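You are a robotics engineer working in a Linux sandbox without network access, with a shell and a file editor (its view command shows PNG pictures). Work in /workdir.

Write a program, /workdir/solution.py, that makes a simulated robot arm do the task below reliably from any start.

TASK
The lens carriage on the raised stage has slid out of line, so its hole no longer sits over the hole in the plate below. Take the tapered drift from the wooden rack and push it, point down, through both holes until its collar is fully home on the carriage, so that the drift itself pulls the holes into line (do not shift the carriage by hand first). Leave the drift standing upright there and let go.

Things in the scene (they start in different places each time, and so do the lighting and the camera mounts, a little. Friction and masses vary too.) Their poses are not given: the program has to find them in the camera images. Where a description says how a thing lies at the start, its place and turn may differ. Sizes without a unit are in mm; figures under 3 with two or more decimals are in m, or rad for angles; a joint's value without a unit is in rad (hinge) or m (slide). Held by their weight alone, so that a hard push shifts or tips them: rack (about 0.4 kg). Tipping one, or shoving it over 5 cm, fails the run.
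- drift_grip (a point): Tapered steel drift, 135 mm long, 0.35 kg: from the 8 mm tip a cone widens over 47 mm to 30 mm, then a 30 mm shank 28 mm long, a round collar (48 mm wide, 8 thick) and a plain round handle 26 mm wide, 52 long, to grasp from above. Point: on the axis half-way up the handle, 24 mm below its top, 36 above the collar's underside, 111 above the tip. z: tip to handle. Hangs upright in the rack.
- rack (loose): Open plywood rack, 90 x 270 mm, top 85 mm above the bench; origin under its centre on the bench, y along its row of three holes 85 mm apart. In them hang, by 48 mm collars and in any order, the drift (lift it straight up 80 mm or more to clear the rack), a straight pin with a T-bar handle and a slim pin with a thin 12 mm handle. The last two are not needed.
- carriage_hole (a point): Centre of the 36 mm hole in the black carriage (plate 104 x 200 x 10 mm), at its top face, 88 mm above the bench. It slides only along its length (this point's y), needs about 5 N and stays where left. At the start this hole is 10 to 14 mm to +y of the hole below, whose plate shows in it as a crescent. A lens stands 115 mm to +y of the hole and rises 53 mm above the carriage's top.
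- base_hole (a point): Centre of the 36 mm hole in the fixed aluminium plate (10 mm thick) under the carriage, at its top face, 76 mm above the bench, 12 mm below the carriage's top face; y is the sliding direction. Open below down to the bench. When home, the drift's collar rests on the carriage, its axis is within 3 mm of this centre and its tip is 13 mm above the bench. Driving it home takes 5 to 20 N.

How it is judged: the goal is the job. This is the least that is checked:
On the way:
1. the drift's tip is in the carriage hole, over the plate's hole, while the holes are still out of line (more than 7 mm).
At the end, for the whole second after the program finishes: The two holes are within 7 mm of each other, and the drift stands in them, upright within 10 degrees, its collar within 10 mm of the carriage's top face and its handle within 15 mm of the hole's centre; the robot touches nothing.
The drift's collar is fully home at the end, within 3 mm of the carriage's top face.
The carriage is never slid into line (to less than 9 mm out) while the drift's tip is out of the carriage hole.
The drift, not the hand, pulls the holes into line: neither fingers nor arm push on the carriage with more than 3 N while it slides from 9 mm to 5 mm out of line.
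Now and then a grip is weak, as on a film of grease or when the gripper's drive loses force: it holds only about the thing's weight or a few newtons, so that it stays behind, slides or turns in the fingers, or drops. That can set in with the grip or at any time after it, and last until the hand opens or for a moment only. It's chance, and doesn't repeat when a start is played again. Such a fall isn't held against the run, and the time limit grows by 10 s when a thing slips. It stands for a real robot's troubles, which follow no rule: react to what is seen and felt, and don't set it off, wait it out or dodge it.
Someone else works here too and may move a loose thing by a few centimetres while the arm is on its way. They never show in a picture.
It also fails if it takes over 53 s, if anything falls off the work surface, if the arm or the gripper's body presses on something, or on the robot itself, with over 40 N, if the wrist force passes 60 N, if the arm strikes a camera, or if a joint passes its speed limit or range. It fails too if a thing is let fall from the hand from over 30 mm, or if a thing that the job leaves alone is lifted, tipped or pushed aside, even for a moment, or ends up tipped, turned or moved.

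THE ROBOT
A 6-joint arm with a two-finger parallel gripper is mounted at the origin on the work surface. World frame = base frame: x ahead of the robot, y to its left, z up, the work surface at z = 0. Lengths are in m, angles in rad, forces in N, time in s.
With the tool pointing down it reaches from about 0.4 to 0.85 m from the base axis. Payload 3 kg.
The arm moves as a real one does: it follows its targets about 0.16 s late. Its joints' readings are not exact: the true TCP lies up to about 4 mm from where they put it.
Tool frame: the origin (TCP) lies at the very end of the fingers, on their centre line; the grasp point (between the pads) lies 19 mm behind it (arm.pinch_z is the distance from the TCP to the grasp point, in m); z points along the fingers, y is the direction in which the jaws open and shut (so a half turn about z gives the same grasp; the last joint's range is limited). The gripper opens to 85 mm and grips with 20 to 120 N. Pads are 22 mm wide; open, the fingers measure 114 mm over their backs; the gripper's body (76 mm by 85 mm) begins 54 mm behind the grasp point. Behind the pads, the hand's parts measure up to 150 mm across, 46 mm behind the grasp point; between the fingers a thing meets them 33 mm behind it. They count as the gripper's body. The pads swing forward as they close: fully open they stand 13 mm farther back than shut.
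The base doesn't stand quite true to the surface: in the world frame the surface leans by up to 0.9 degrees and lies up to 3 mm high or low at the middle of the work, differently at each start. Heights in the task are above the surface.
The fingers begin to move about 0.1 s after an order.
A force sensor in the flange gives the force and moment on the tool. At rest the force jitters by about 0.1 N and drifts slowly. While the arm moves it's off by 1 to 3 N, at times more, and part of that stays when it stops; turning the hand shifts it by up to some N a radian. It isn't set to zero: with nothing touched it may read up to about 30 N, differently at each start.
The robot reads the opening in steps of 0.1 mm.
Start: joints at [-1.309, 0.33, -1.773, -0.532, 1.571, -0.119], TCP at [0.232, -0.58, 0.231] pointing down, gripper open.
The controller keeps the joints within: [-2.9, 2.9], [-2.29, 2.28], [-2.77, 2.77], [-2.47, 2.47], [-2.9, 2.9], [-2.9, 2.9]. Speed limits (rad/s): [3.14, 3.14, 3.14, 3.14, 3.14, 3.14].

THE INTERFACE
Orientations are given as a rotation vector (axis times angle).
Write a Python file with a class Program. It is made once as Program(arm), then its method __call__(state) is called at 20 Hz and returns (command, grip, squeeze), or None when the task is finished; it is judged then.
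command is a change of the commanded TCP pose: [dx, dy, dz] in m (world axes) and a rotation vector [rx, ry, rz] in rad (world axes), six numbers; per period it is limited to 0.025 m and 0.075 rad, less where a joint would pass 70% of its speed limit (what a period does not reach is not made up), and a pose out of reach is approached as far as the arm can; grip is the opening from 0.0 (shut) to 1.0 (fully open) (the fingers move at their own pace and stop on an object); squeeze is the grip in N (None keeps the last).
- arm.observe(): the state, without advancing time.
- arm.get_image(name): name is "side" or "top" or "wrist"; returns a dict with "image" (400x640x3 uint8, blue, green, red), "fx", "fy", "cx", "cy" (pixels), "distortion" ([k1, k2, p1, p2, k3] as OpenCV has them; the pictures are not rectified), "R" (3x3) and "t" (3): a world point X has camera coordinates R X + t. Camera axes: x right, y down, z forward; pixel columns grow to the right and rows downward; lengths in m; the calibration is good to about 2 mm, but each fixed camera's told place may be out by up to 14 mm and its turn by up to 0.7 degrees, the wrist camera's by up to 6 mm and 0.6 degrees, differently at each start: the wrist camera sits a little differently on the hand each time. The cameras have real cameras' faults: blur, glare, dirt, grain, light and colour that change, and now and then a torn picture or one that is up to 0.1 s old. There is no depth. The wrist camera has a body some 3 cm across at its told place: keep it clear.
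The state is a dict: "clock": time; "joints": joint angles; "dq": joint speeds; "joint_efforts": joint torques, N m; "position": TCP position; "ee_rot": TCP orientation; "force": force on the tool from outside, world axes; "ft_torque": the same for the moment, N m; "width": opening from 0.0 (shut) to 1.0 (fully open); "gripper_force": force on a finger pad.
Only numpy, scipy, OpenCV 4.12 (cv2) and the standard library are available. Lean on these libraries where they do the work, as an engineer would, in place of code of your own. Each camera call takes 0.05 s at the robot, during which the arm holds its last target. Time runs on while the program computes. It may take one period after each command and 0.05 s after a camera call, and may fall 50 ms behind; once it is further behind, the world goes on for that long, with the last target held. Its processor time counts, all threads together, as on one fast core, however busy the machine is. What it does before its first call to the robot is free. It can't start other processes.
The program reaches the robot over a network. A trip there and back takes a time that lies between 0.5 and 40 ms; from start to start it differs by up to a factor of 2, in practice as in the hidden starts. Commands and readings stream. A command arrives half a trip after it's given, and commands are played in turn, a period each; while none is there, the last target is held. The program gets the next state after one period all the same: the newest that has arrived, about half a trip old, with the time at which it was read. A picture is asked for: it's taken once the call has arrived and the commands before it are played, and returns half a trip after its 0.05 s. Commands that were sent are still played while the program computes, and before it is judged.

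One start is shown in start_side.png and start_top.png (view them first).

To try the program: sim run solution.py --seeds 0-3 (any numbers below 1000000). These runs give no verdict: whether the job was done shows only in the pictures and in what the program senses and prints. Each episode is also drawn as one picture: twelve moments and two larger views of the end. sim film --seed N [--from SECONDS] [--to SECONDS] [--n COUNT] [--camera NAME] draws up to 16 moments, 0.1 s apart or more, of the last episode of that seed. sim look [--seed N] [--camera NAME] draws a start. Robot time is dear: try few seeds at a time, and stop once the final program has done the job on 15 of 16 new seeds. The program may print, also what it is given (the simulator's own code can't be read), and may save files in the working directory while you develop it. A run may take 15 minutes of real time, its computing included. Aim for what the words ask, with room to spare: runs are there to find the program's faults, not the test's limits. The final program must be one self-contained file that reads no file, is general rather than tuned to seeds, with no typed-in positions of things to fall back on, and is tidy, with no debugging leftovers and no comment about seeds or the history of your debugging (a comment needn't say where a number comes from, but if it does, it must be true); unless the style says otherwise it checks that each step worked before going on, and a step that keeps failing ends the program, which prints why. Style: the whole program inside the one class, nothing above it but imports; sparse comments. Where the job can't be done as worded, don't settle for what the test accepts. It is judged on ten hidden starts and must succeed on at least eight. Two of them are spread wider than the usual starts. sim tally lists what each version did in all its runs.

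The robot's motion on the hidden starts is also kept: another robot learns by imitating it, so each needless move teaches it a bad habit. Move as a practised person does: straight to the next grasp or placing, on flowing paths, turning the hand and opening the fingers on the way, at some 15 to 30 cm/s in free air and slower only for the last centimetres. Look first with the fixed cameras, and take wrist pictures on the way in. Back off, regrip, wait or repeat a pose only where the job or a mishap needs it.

```bash
cd /workdir; ls -la; sim --help; python3 -V; nproc
```

View /workdir/start_side.png

View /workdir/start_top.png

```text
total 684
drwxr-xr-x  3 agent agent   4096 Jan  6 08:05 .
drwxr-xr-x 23 root  root    4096 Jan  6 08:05 ..
drwxr-xr-x  2 agent agent   4096 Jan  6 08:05 pics
-rw-r--r--  1 agent agent 381738 Jan  1  1970 start_side.png
-rw-r--r--  1 agent agent 299189 Jan  1  1970 start_top.png
usage: sim [-h] {run,look,film,tally} ...

positional arguments:
  {run,look,film,tally}

options:
  -h, --help            show this help message and exit
Python 3.13.15
4
```

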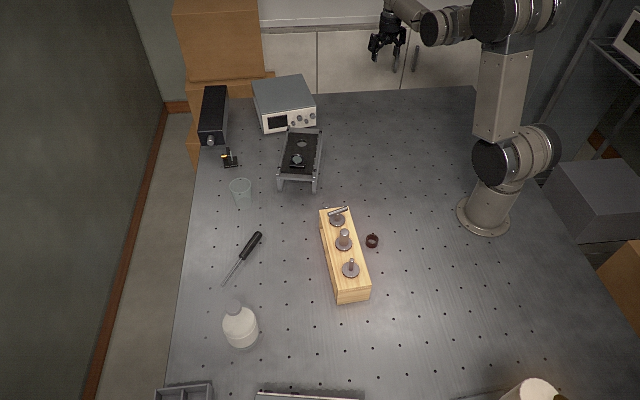

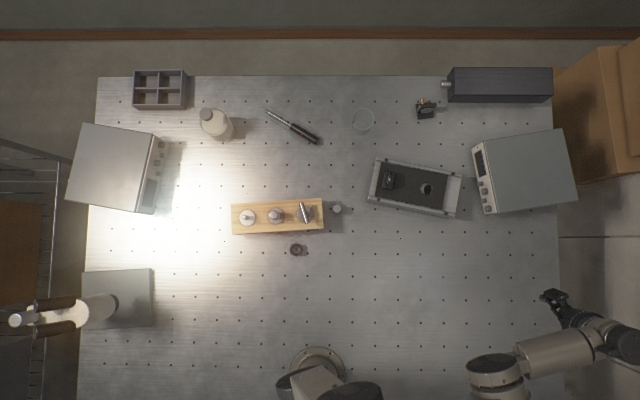

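```bash
cd /workdir; for c in run look film tally; do sim $c --help; done; ls pics; for s in 1 2 3 4 5 6; do sim look --seed $s --camera top; done; ls pics
```

```text
usage: sim run [-h] [--seeds SEEDS] [--film] program

positional arguments:
  program

options:
  -h, --help     show this help message and exit
  --seeds SEEDS
  --film
usage: sim look [-h] [--seed SEED] [--camera CAMERA]

options:
  -h, --help       show this help message and exit
  --seed SEED
  --camera CAMERA
usage: sim film [-h] [--seed SEED] [--from START] [--to STOP] [--n N]
                [--camera CAMERA]

options:
  -h, --help       show this help message and exit
  --seed SEED
  --from START
  --to STOP
  --n N
  --camera CAMERA
usage: sim tally [-h] [program]

positional arguments:
  program

options:
  -h, --help  show this help message and exit
picture: /workdir/pics/look_1.png
picture: /workdir/pics/look_2.png
picture: /workdir/pics/look_3.png
picture: /workdir/pics/look_4.png
picture: /workdir/pics/look_5.png
picture: /workdir/pics/look_6.png
look_1.png
look_2.png
look_3.png
look_4.png
look_5.png
look_6.png
```

```bash
cd /workdir; mkdir -p data; cat > grab.py <<'E'
import numpy as np, pickle, time, os
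class Program:
    def __init__(s, arm):
        s.arm=arm
    def __call__(s, st):
        d={'st':st,'pz':s.arm.pinch_z}
        for n in ['side','top','wrist']:
            d[n]=s.arm.get_image(n)
        d['side2']=s.arm.get_image('side');d['top2']=s.arm.get_image('top')
        k=len([f for f in os.listdir('/workdir/data') if f.startswith('g')])
        pickle.dump(d,open('/workdir/data/g%d_%d.pkl'%(time.time_ns(),os.getpid()),'wb'))
        print(st, s.arm.pinch_z, [a for a in dir(s.arm) if a[0]!='_'])
        for n in ['side','top','wrist']: print(n,{k:v for k,v in d[n].items() if k!='image'})
        return None
E
time sim run grab.py --seeds 0-1; ls data pics
python3 -c "
import cv2,numpy as np
a=[cv2.imread(f'pics/look_{i}.png') for i in range(1,7)];print(a[0].shape)
cv2.imwrite('m.png',np.vstack([np.hstack(a[i:i+2]) for i in (0,2,4)]))"
```

View /workdir/m.png

```text
seed 0: ran (1.59 s)
  peaks (forces smoothed over 0.04 s; joint_speed as a share of its limit): {'wrist_N': 0.02, 'joint_speed': 0.0}
  printed:
    {'clock': 0.0, 'joints': array([-1.30895999,  0.33037096, -1.7732376 , -0.53166235,  1.57080018,
           -0.11906156]), 'dq': array([ 0.00048179, -0.00022714, -0.00072975, -0.00045635, -0.00097591,
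           -0.0003682 ]), 'joint_efforts': array([-1.28858906e-01, -4.89870129e+01,  2.30862988e+01, -5.64696670e+00,
           -1.33796351e-03,  1.41709873e-03]), 'position': array([ 0.2322439 , -0.58000595,  0.23075714]), 'ee_rot': array([-2.60116837e+00,  1.76033421e+00,  1.36073934e-03]), 'force': array([  4.43061646,   8.16058803, -13.64633515]), 'ft_torque': array([ 0.2660039 , -0.02084015,  0.07528843]), 'gripper_force': 0.0, 'width': 1.0006440281030444} 0.0187 ['PlanningError', 'get_image', 'observe', 'pinch_z']
    side {'fx': 381.6388888888889, 'fy': 381.6388888888889, 'cx': 319.5, 'cy': 199.5, 'distortion': array([0., 0., 0., 0., 0.]), 'R': array([[-0.99633719,  0.08263067,  0.02200832],
           [ 0.04722704,  0.74628901, -0.66394452],
           [-0.07128675, -0.66047323, -0.7474579 ]]), 't': array([0.52684091, 0.06966451, 1.21572445])}
    top {'fx': 391.97, 'fy': 391.51, 'cx': 324.31, 'cy': 203.04, 'distortion': array([-5.293e-02,  5.821e-02,  7.000e-05,  2.400e-04, -1.911e-02]), 'R': array([[-0.01302935, -0.99989112, -0.00692722],
           [-0.99463444,  0.01367128, -0.10254479],
           [ 0.10262833,  0.00555396, -0.99470427]]), 't': array([-0.04085008,  0.54037576,  1.18777266])}
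    wrist {'fx': 386.78, 'fy': 386.3, 'cx': 323.41, 'cy': 203.35, 'distortion': array([-0.05493,  0.06503,  0.00039,  0.0004 , -0.02088]), 'R': array([[-9.28355658e-01, -3.71692017e-01,  9.04003544e-04],
           [-3.58287841e-01,  8.95518740e-01,  2.63962137e-01],
           [-9.89221713e-02,  2.44726850e-01, -9.64532619e-01]]), 't': array([0.00589069, 0.56914069, 0.54258763])}
seed 1: ran (1.59 s)
  peaks (forces smoothed over 0.04 s; joint_speed as a share of its limit): {'wrist_N': 0.03, 'joint_speed': 0.0}
  printed:
    {'clock': 0.0, 'joints': array([-1.30919803,  0.33039734, -1.77327664, -0.53169091,  1.5708054 ,
           -0.1189858 ]), 'dq': array([-0.0002414 ,  0.0002887 , -0.00072917, -0.00014105,  0.00095182,
            0.00061366]), 'joint_efforts': array([ 4.56322550e-01, -4.91686071e+01,  2.30241981e+01, -5.64215905e+00,
            1.58818741e-02,  3.26123973e-03]), 'position': array([ 0.23210444, -0.58005144,  0.23072775]), 'ee_rot': array([-2.60086880e+00,  1.76072654e+00,  1.39902218e-03]), 'force': array([ 1.11715338, -8.03287735, -3.52572232]), 'ft_torque': array([0.03056976, 0.00784004, 0.01251533]), 'gripper_force': 0.0, 'width': 1.0006440281030444} 0.0187 ['PlanningError', 'get_image', 'observe', 'pinch_z']
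    side {'fx': 381.6388888888889, 'fy': 381.6388888888889, 'cx': 319.5, 'cy': 199.5, 'distortion': array([0., 0., 0., 0., 0.]), 'R': array([[-9.92495018e-01,  1.22282691e-01,  7.63061484e-04],
           [ 9.02252795e-02,  7.36487736e-01, -6.70406752e-01],
           [-8.25411268e-02, -6.65306514e-01, -7.41993399e-01]]), 't': array([0.52503565, 0.04228096, 1.23988036])}
    top {'fx': 391.97, 'fy': 391.51, 'cx': 324.31, 'cy': 203.04, 'distortion': array([-5.293e-02,  5.821e-02,  7.000e-05,  2.400e-04, -1.911e-02]), 'R': array([[-0.01989393, -0.99977636, -0.00717319],
           [-0.9947249 ,  0.02051453, -0.10050639],
           [ 0.10063106,  0.00513588, -0.99491055]]), 't': array([-0.01289711,  0.52698458,  1.2034107 ])}
    wrist {'fx': 386.78, 'fy': 386.3, 'cx': 323.41, 'cy': 203.35, 'distortion': array([-0.05493,  0.06503,  0.00039,  0.0004 , -0.02088]), 'R': array([[-9.28454656e-01, -3.71444652e-01,  9.06936455e-04],
           [-3.58048558e-01,  8.95614585e-01,  2.63961636e-01],
           [-9.88594036e-02,  2.44751683e-01, -9.64532753e-01]]), 't': array([0.00589001, 0.56914086, 0.54258905])}
2 run
data:
g1799222828848195719_1223.pkl
g1799222829730701613_1222.pkl

pics:
look_1.png
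look_2.png
look_3.png
look_4.png
look_5.png
look_6.png
(400, 640, 3)

real	0m6.801s
user	0m0.031s
sys	0m0.013s
```

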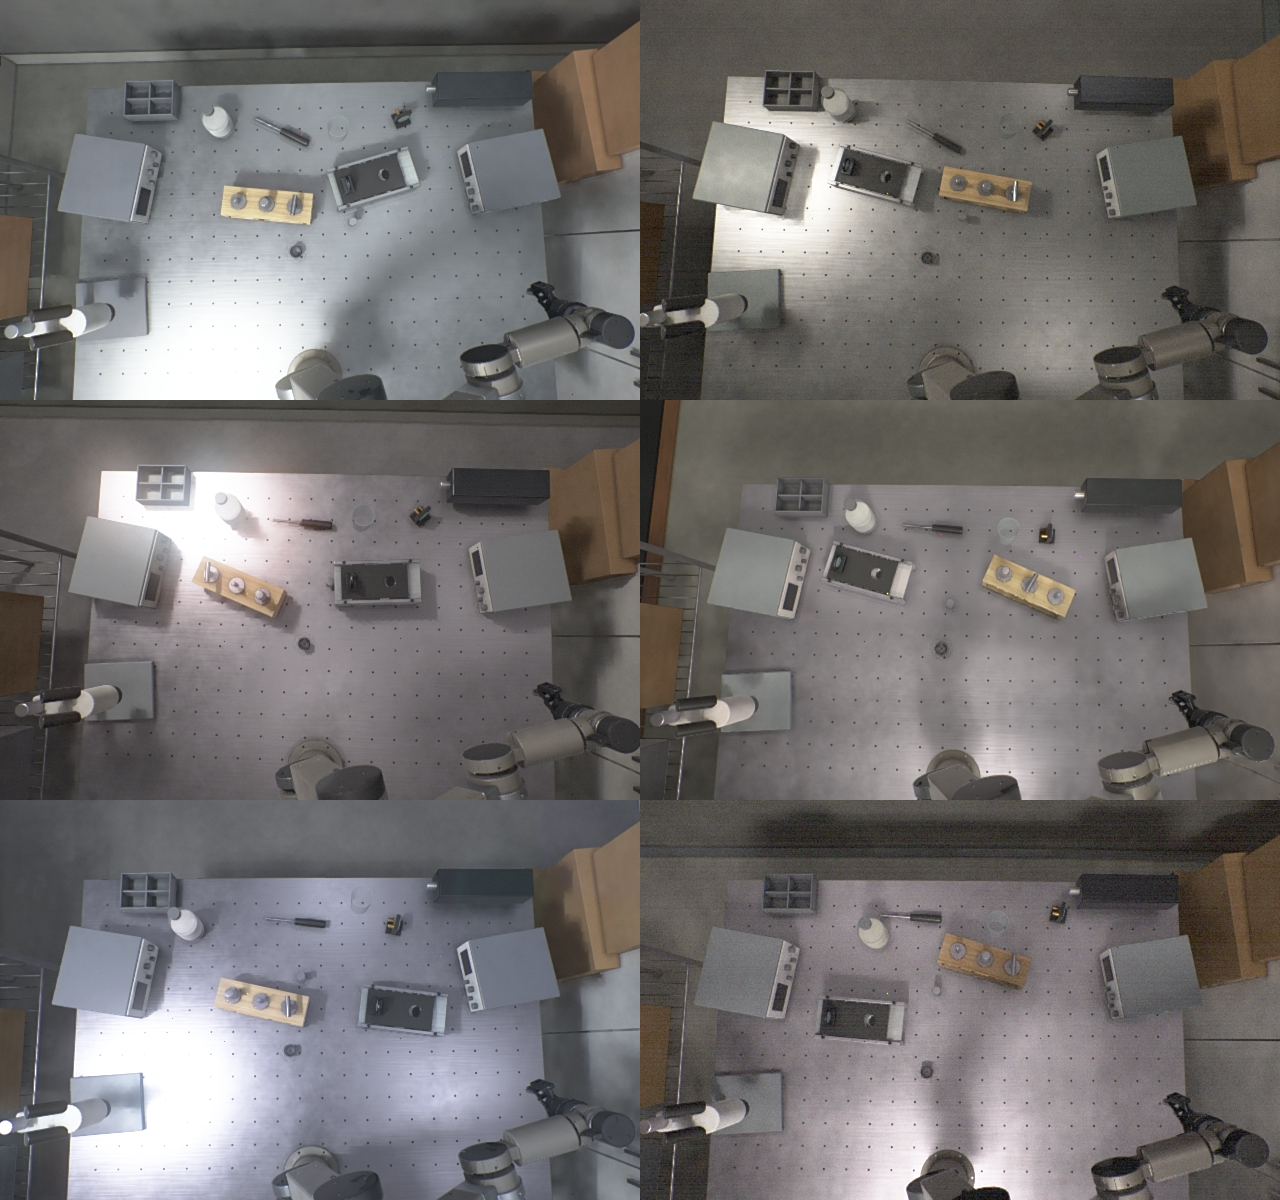

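```bash
cd /workdir; sed -i '/print/d' grab.py; sim run grab.py --seeds 2-15 | grep -c ran; cat > u.py <<'E'
import pickle,glob,cv2,numpy as np
from scipy.spatial.transform import Rotation as Ro
np.set_printoptions(precision=4,suppress=True,linewidth=150)
def loadg(): return [pickle.load(open(f,'rb')) for f in sorted(glob.glob('/workdir/data/g*.pkl'))]
def grid(a,n):
    a=list(a)
    while len(a)%n:a.append(a[0]*0)
    return np.vstack([np.hstack(a[i:i+n]) for i in range(0,len(a),n)])
def ortho(c,z,x0,x1,y0,y1,res):
    xs=np.arange(x1,x0,-res);ys=np.arange(y1,y0,-res)
    Y,X=np.meshgrid(ys,xs);P=np.stack([X,Y,X*0+z],-1)@c['R'].T+c['t']
    x=P[...,0]/P[...,2];y=P[...,1]/P[...,2];k1,k2,p1,p2,k3=c['distortion'];r=x*x+y*y
    f=1+r*(k1+r*(k2+r*k3))
    return cv2.remap(c['image'],(x*f*c['fx']+c['cx']).astype('f'),(y*f*c['fy']+c['cy']).astype('f'),cv2.INTER_CUBIC)
E
python3 -c "
from u import *
G=loadg()
for d in G[:4]:
    R=Ro.from_rotvec(d['st']['ee_rot']).as_matrix();w=d['wrist']
    print(R.T@(-w['R'].T@w['t']-d['st']['position']));print(R.T@w['R'].T)
    for n in('side','top'):print(n,-d[n]['R'].T@d[n]['t'])
print(R)
cv2.imwrite('m.png',grid([ortho(d['top'],.087,.35,.8,-.45,.45,.0015) for d in G],3))
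cv2.imwrite('m2.png',grid([ortho(d['side'],.087,.35,.8,-.45,.45,.0015) for d in G],3))
cv2.imwrite('m3.png',G[0]['wrist']['image'])
"
```

View /workdir/m.png

View /workdir/m2.png

View /workdir/m3.png

```text
14
[ 0.0672 -0.0062 -0.1425]
[[-0.     -0.9648 -0.2628]
 [ 1.     -0.0003  0.001 ]
 [-0.0011 -0.2628  0.9648]]
side [0.6196 0.7296 0.9479]
top [ 0.4028 -0.0299  1.2502]
[ 0.0672 -0.0062 -0.1424]
[[-0.0001 -0.9648 -0.2629]
 [ 1.     -0.0003  0.001 ]
 [-0.001  -0.2629  0.9648]]
side [0.6083 0.7074 0.9434]
top [ 0.415  -0.0548  1.2366]
[ 0.0672 -0.0062 -0.1425]
[[-0.     -0.9648 -0.2628]
 [ 1.     -0.0003  0.001 ]
 [-0.0011 -0.2628  0.9648]]
side [0.5734 0.7427 0.9408]
top [ 0.3991 -0.0395  1.2582]
[ 0.0672 -0.0062 -0.1425]
[[-0.     -0.9648 -0.2628]
 [ 1.     -0.0003  0.001 ]
 [-0.001  -0.2628  0.9648]]
side [0.6037 0.7275 0.9806]
top [ 0.4024 -0.0309  1.2622]
[[ 0.3718 -0.9283 -0.0003]
 [-0.9283 -0.3718  0.0012]
 [-0.0012 -0.0001 -1.    ]]
```

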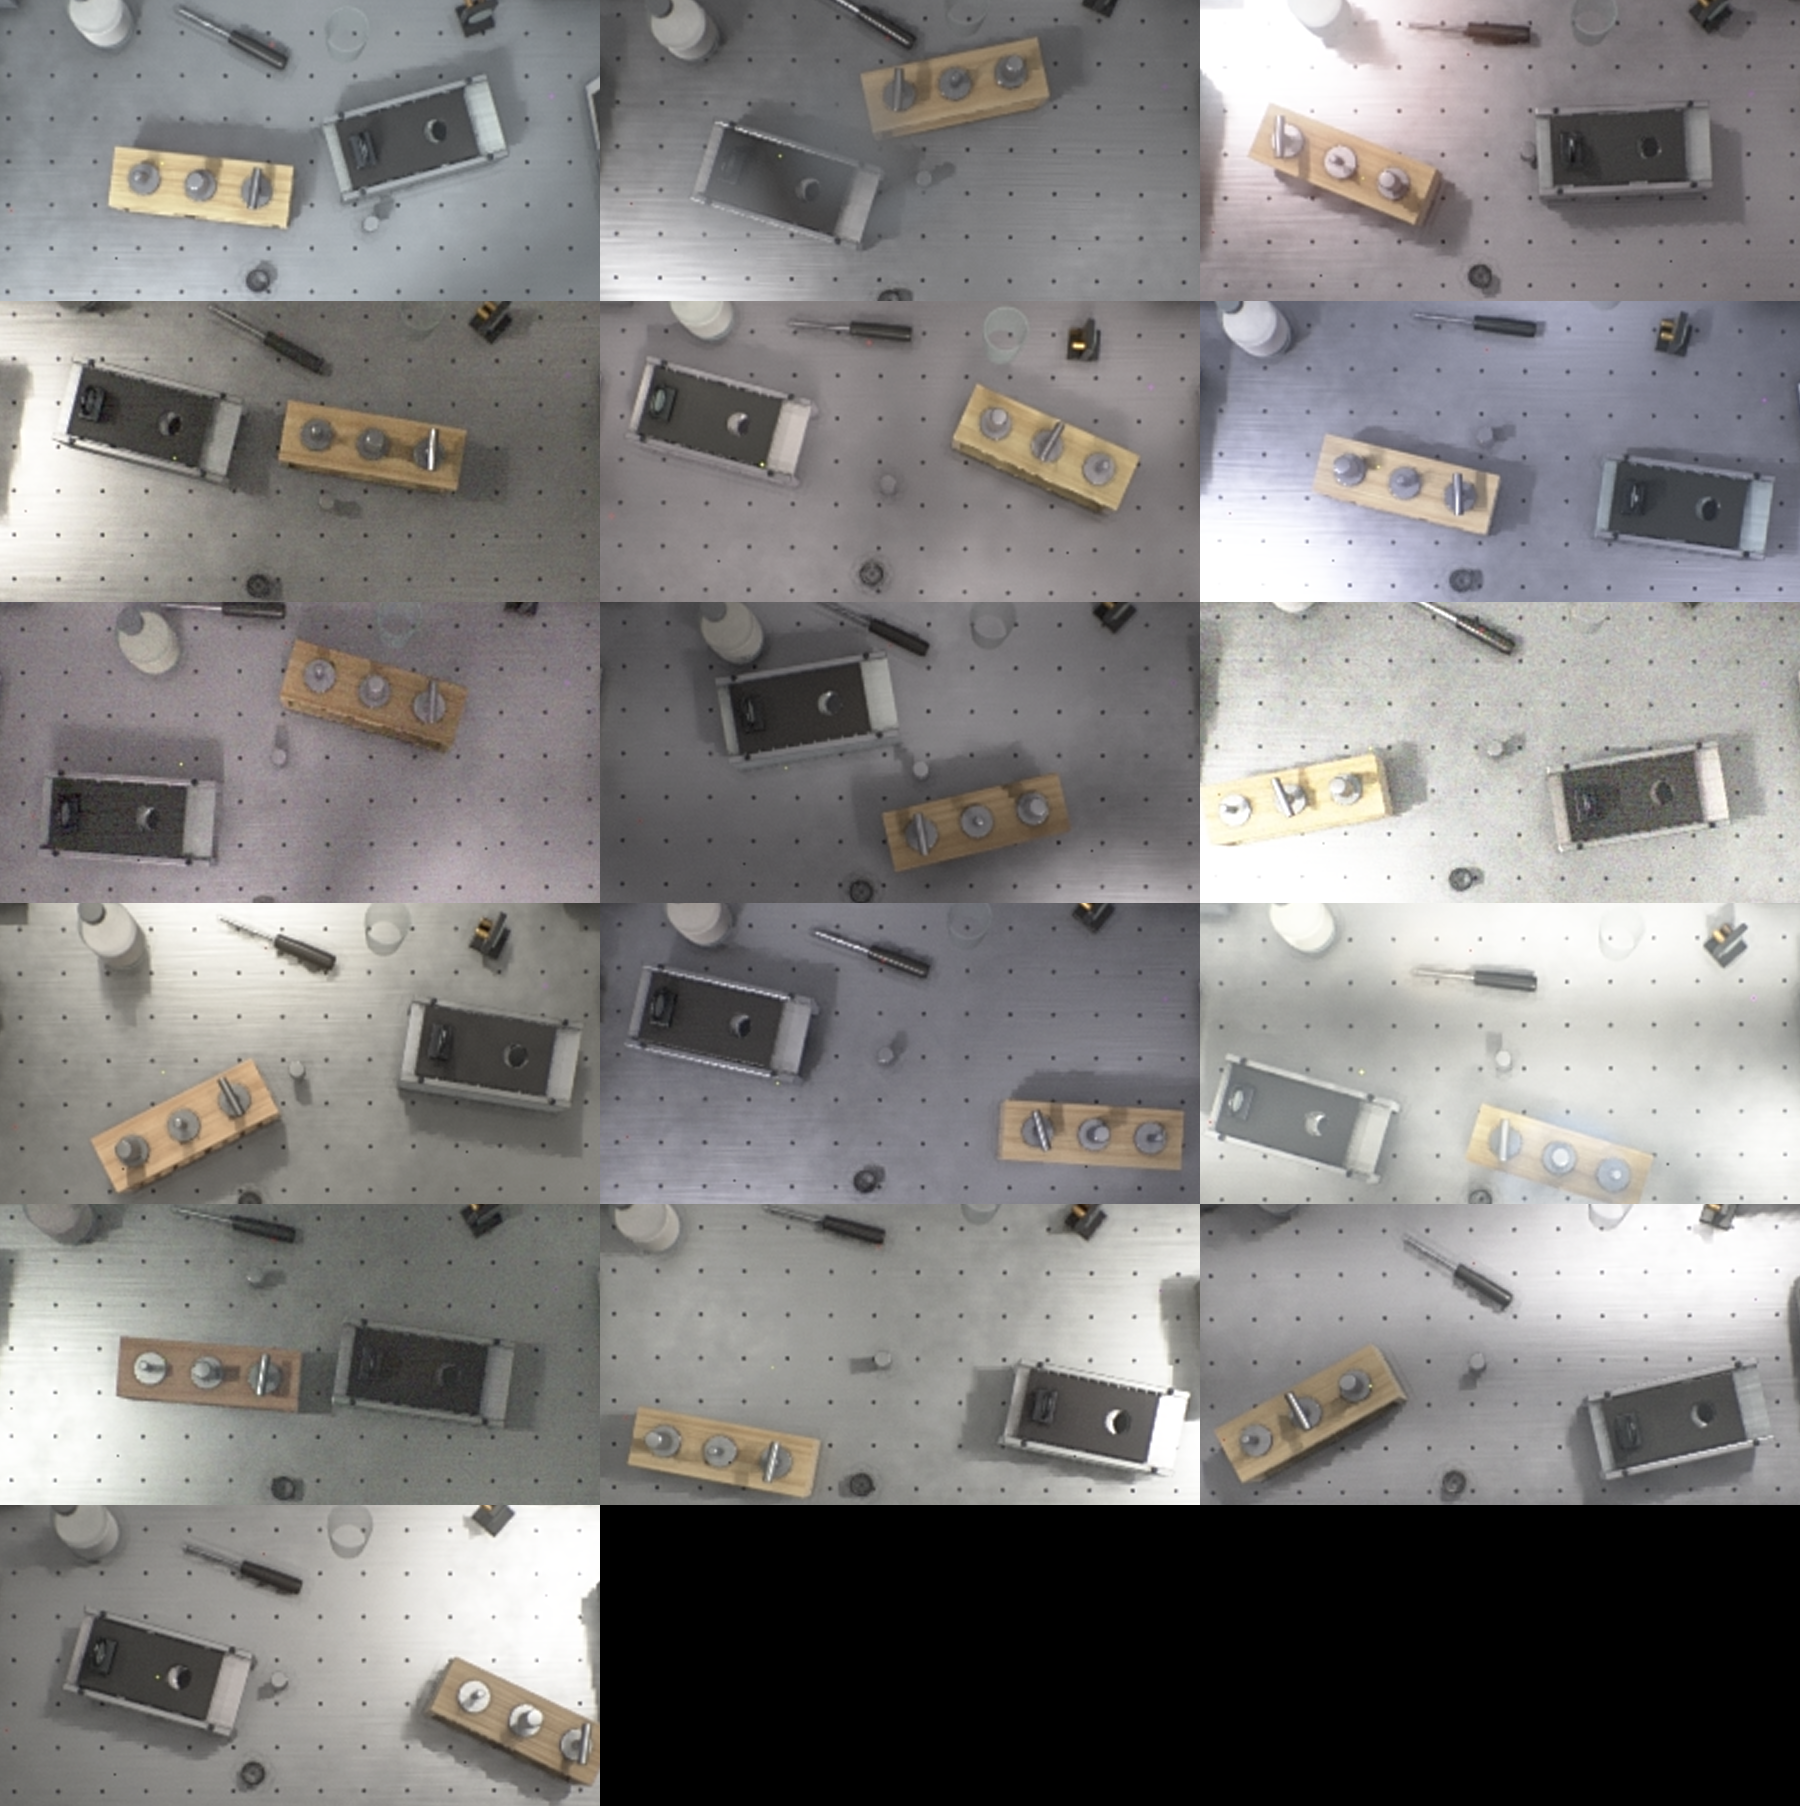

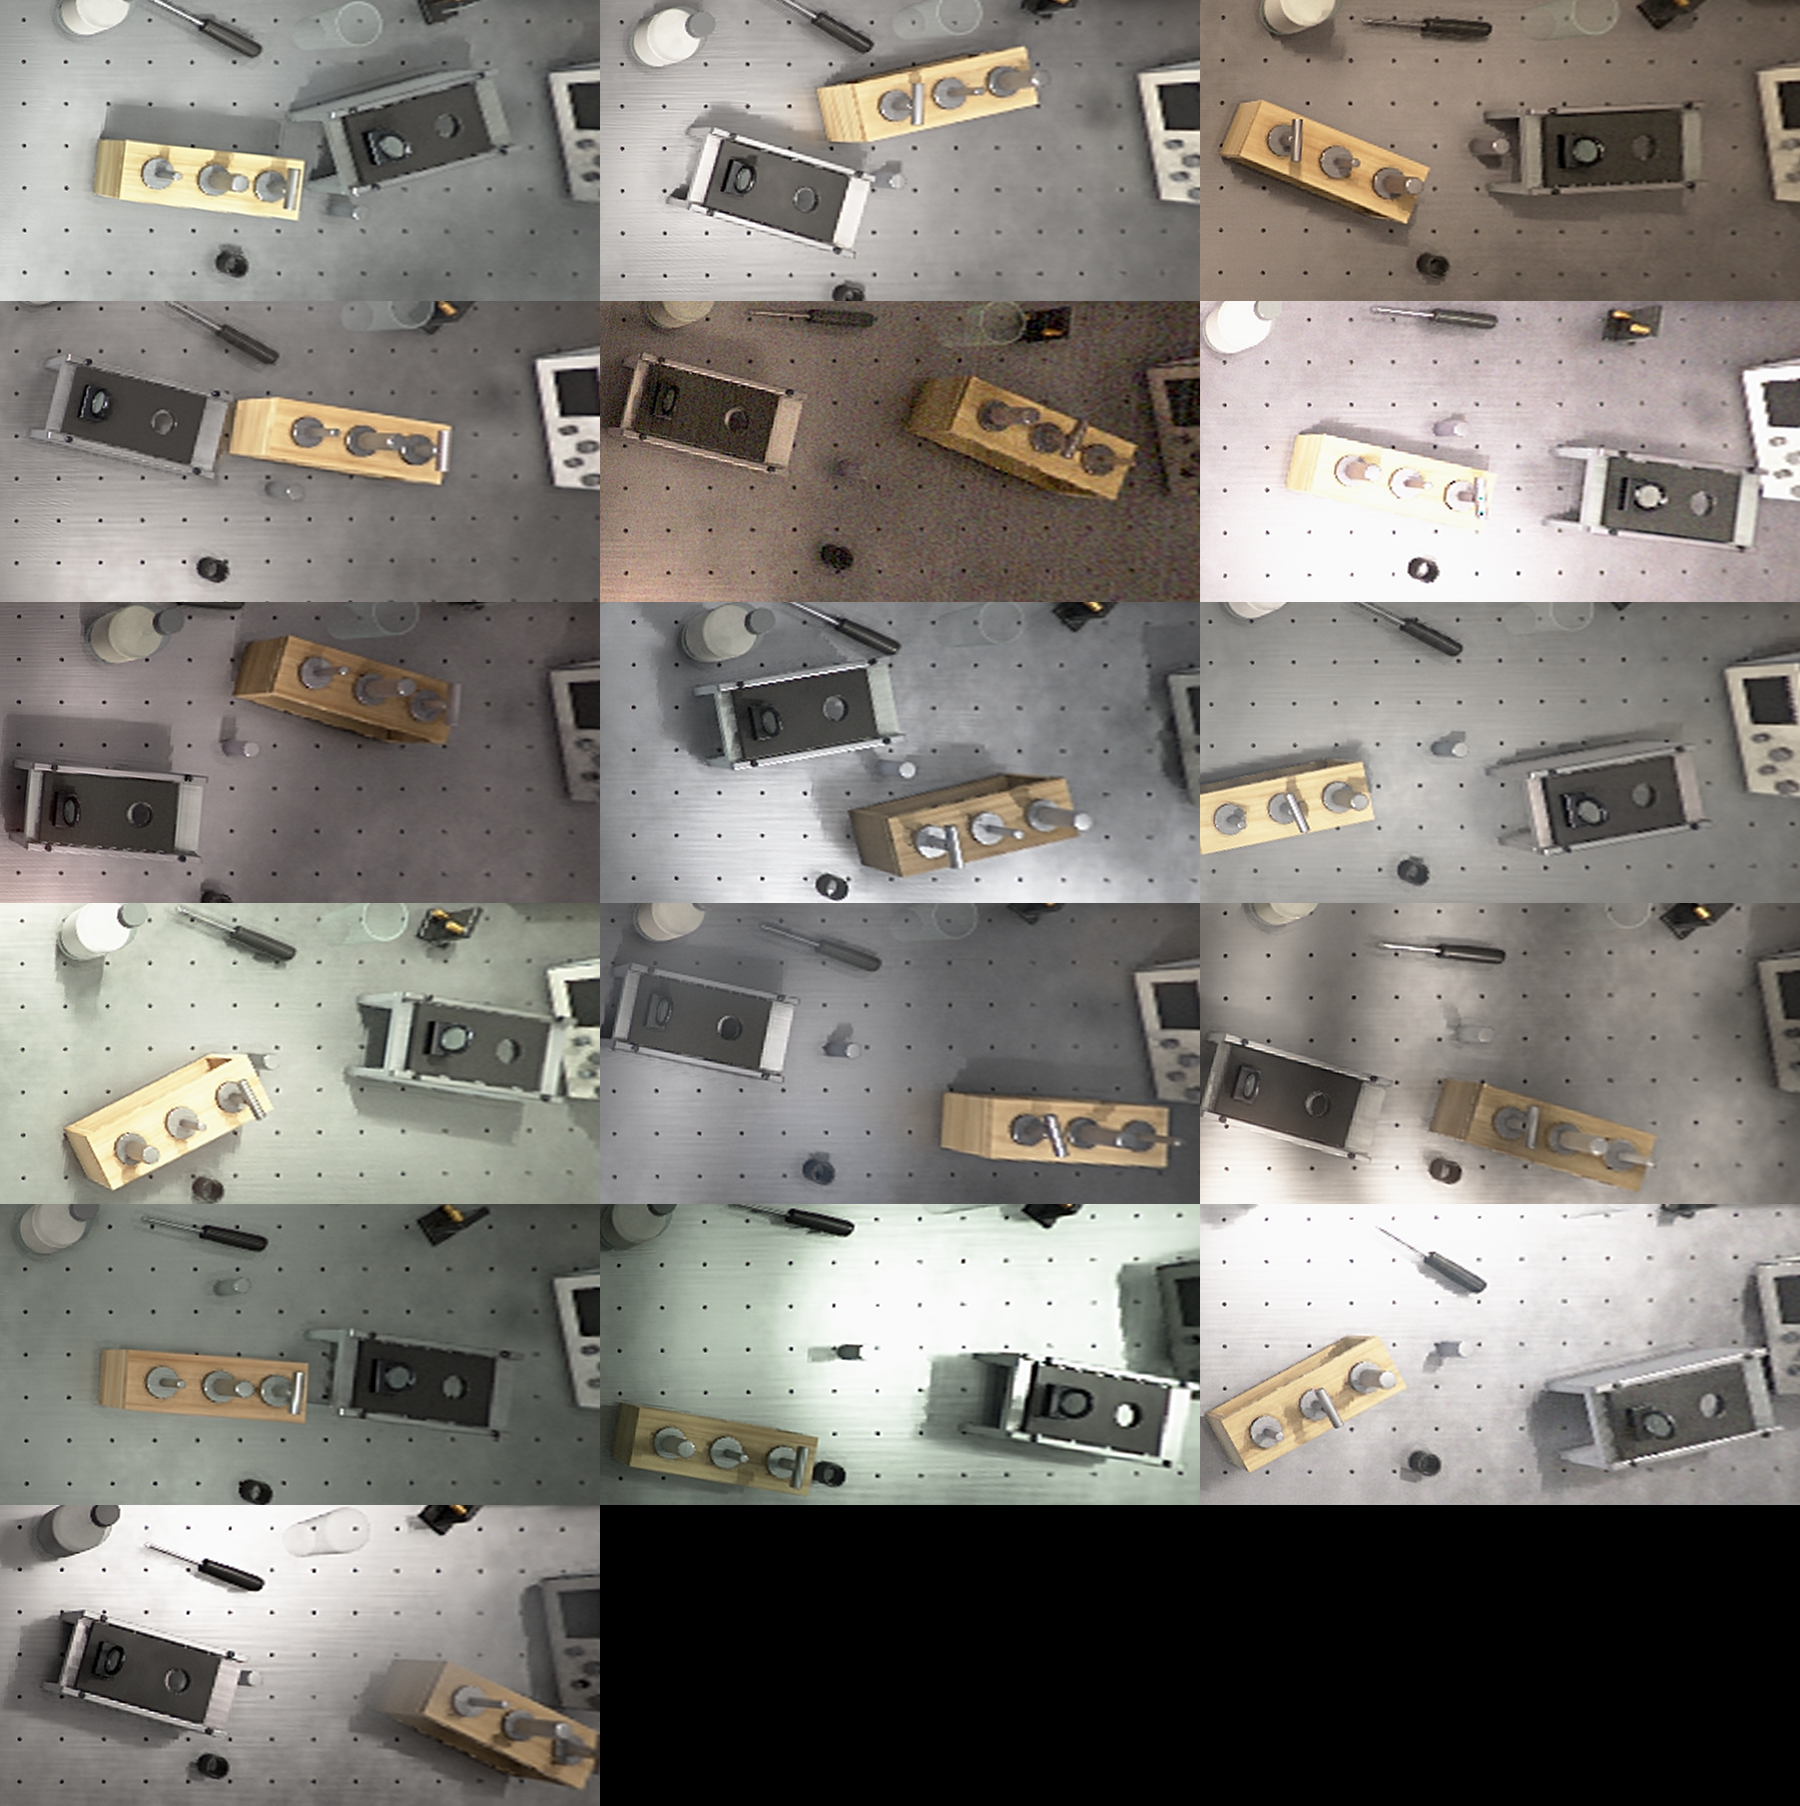

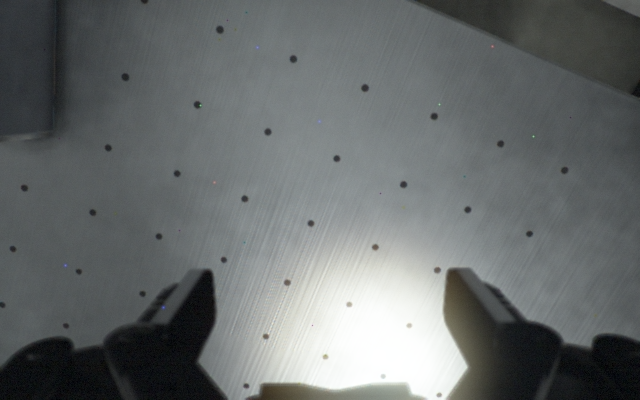

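```bash
cd /workdir; cat > c1.py <<'E'
from u import *
import time
G=loadg()
d=G[4]
cv2.imwrite('m.png',grid([ortho(d['top'],.088,.52,.74,.1,.45,.0005),ortho(d['side'],.088,.52,.74,.1,.45,.0005),ortho(d['top'],.088,.48,.70,-.4,-.05,.0005),ortho(G[3]['side'],.088,.48,.70,-.25,.1,.0005)[:,:700]],2))
for k in (0,3,6,11,13,14):pass
cv2.imwrite('m2.png',grid([d['wrist']['image'][230:,80:560] for d in G],4))
E
python3 c1.py
```

View /workdir/m.png

View /workdir/m2.png

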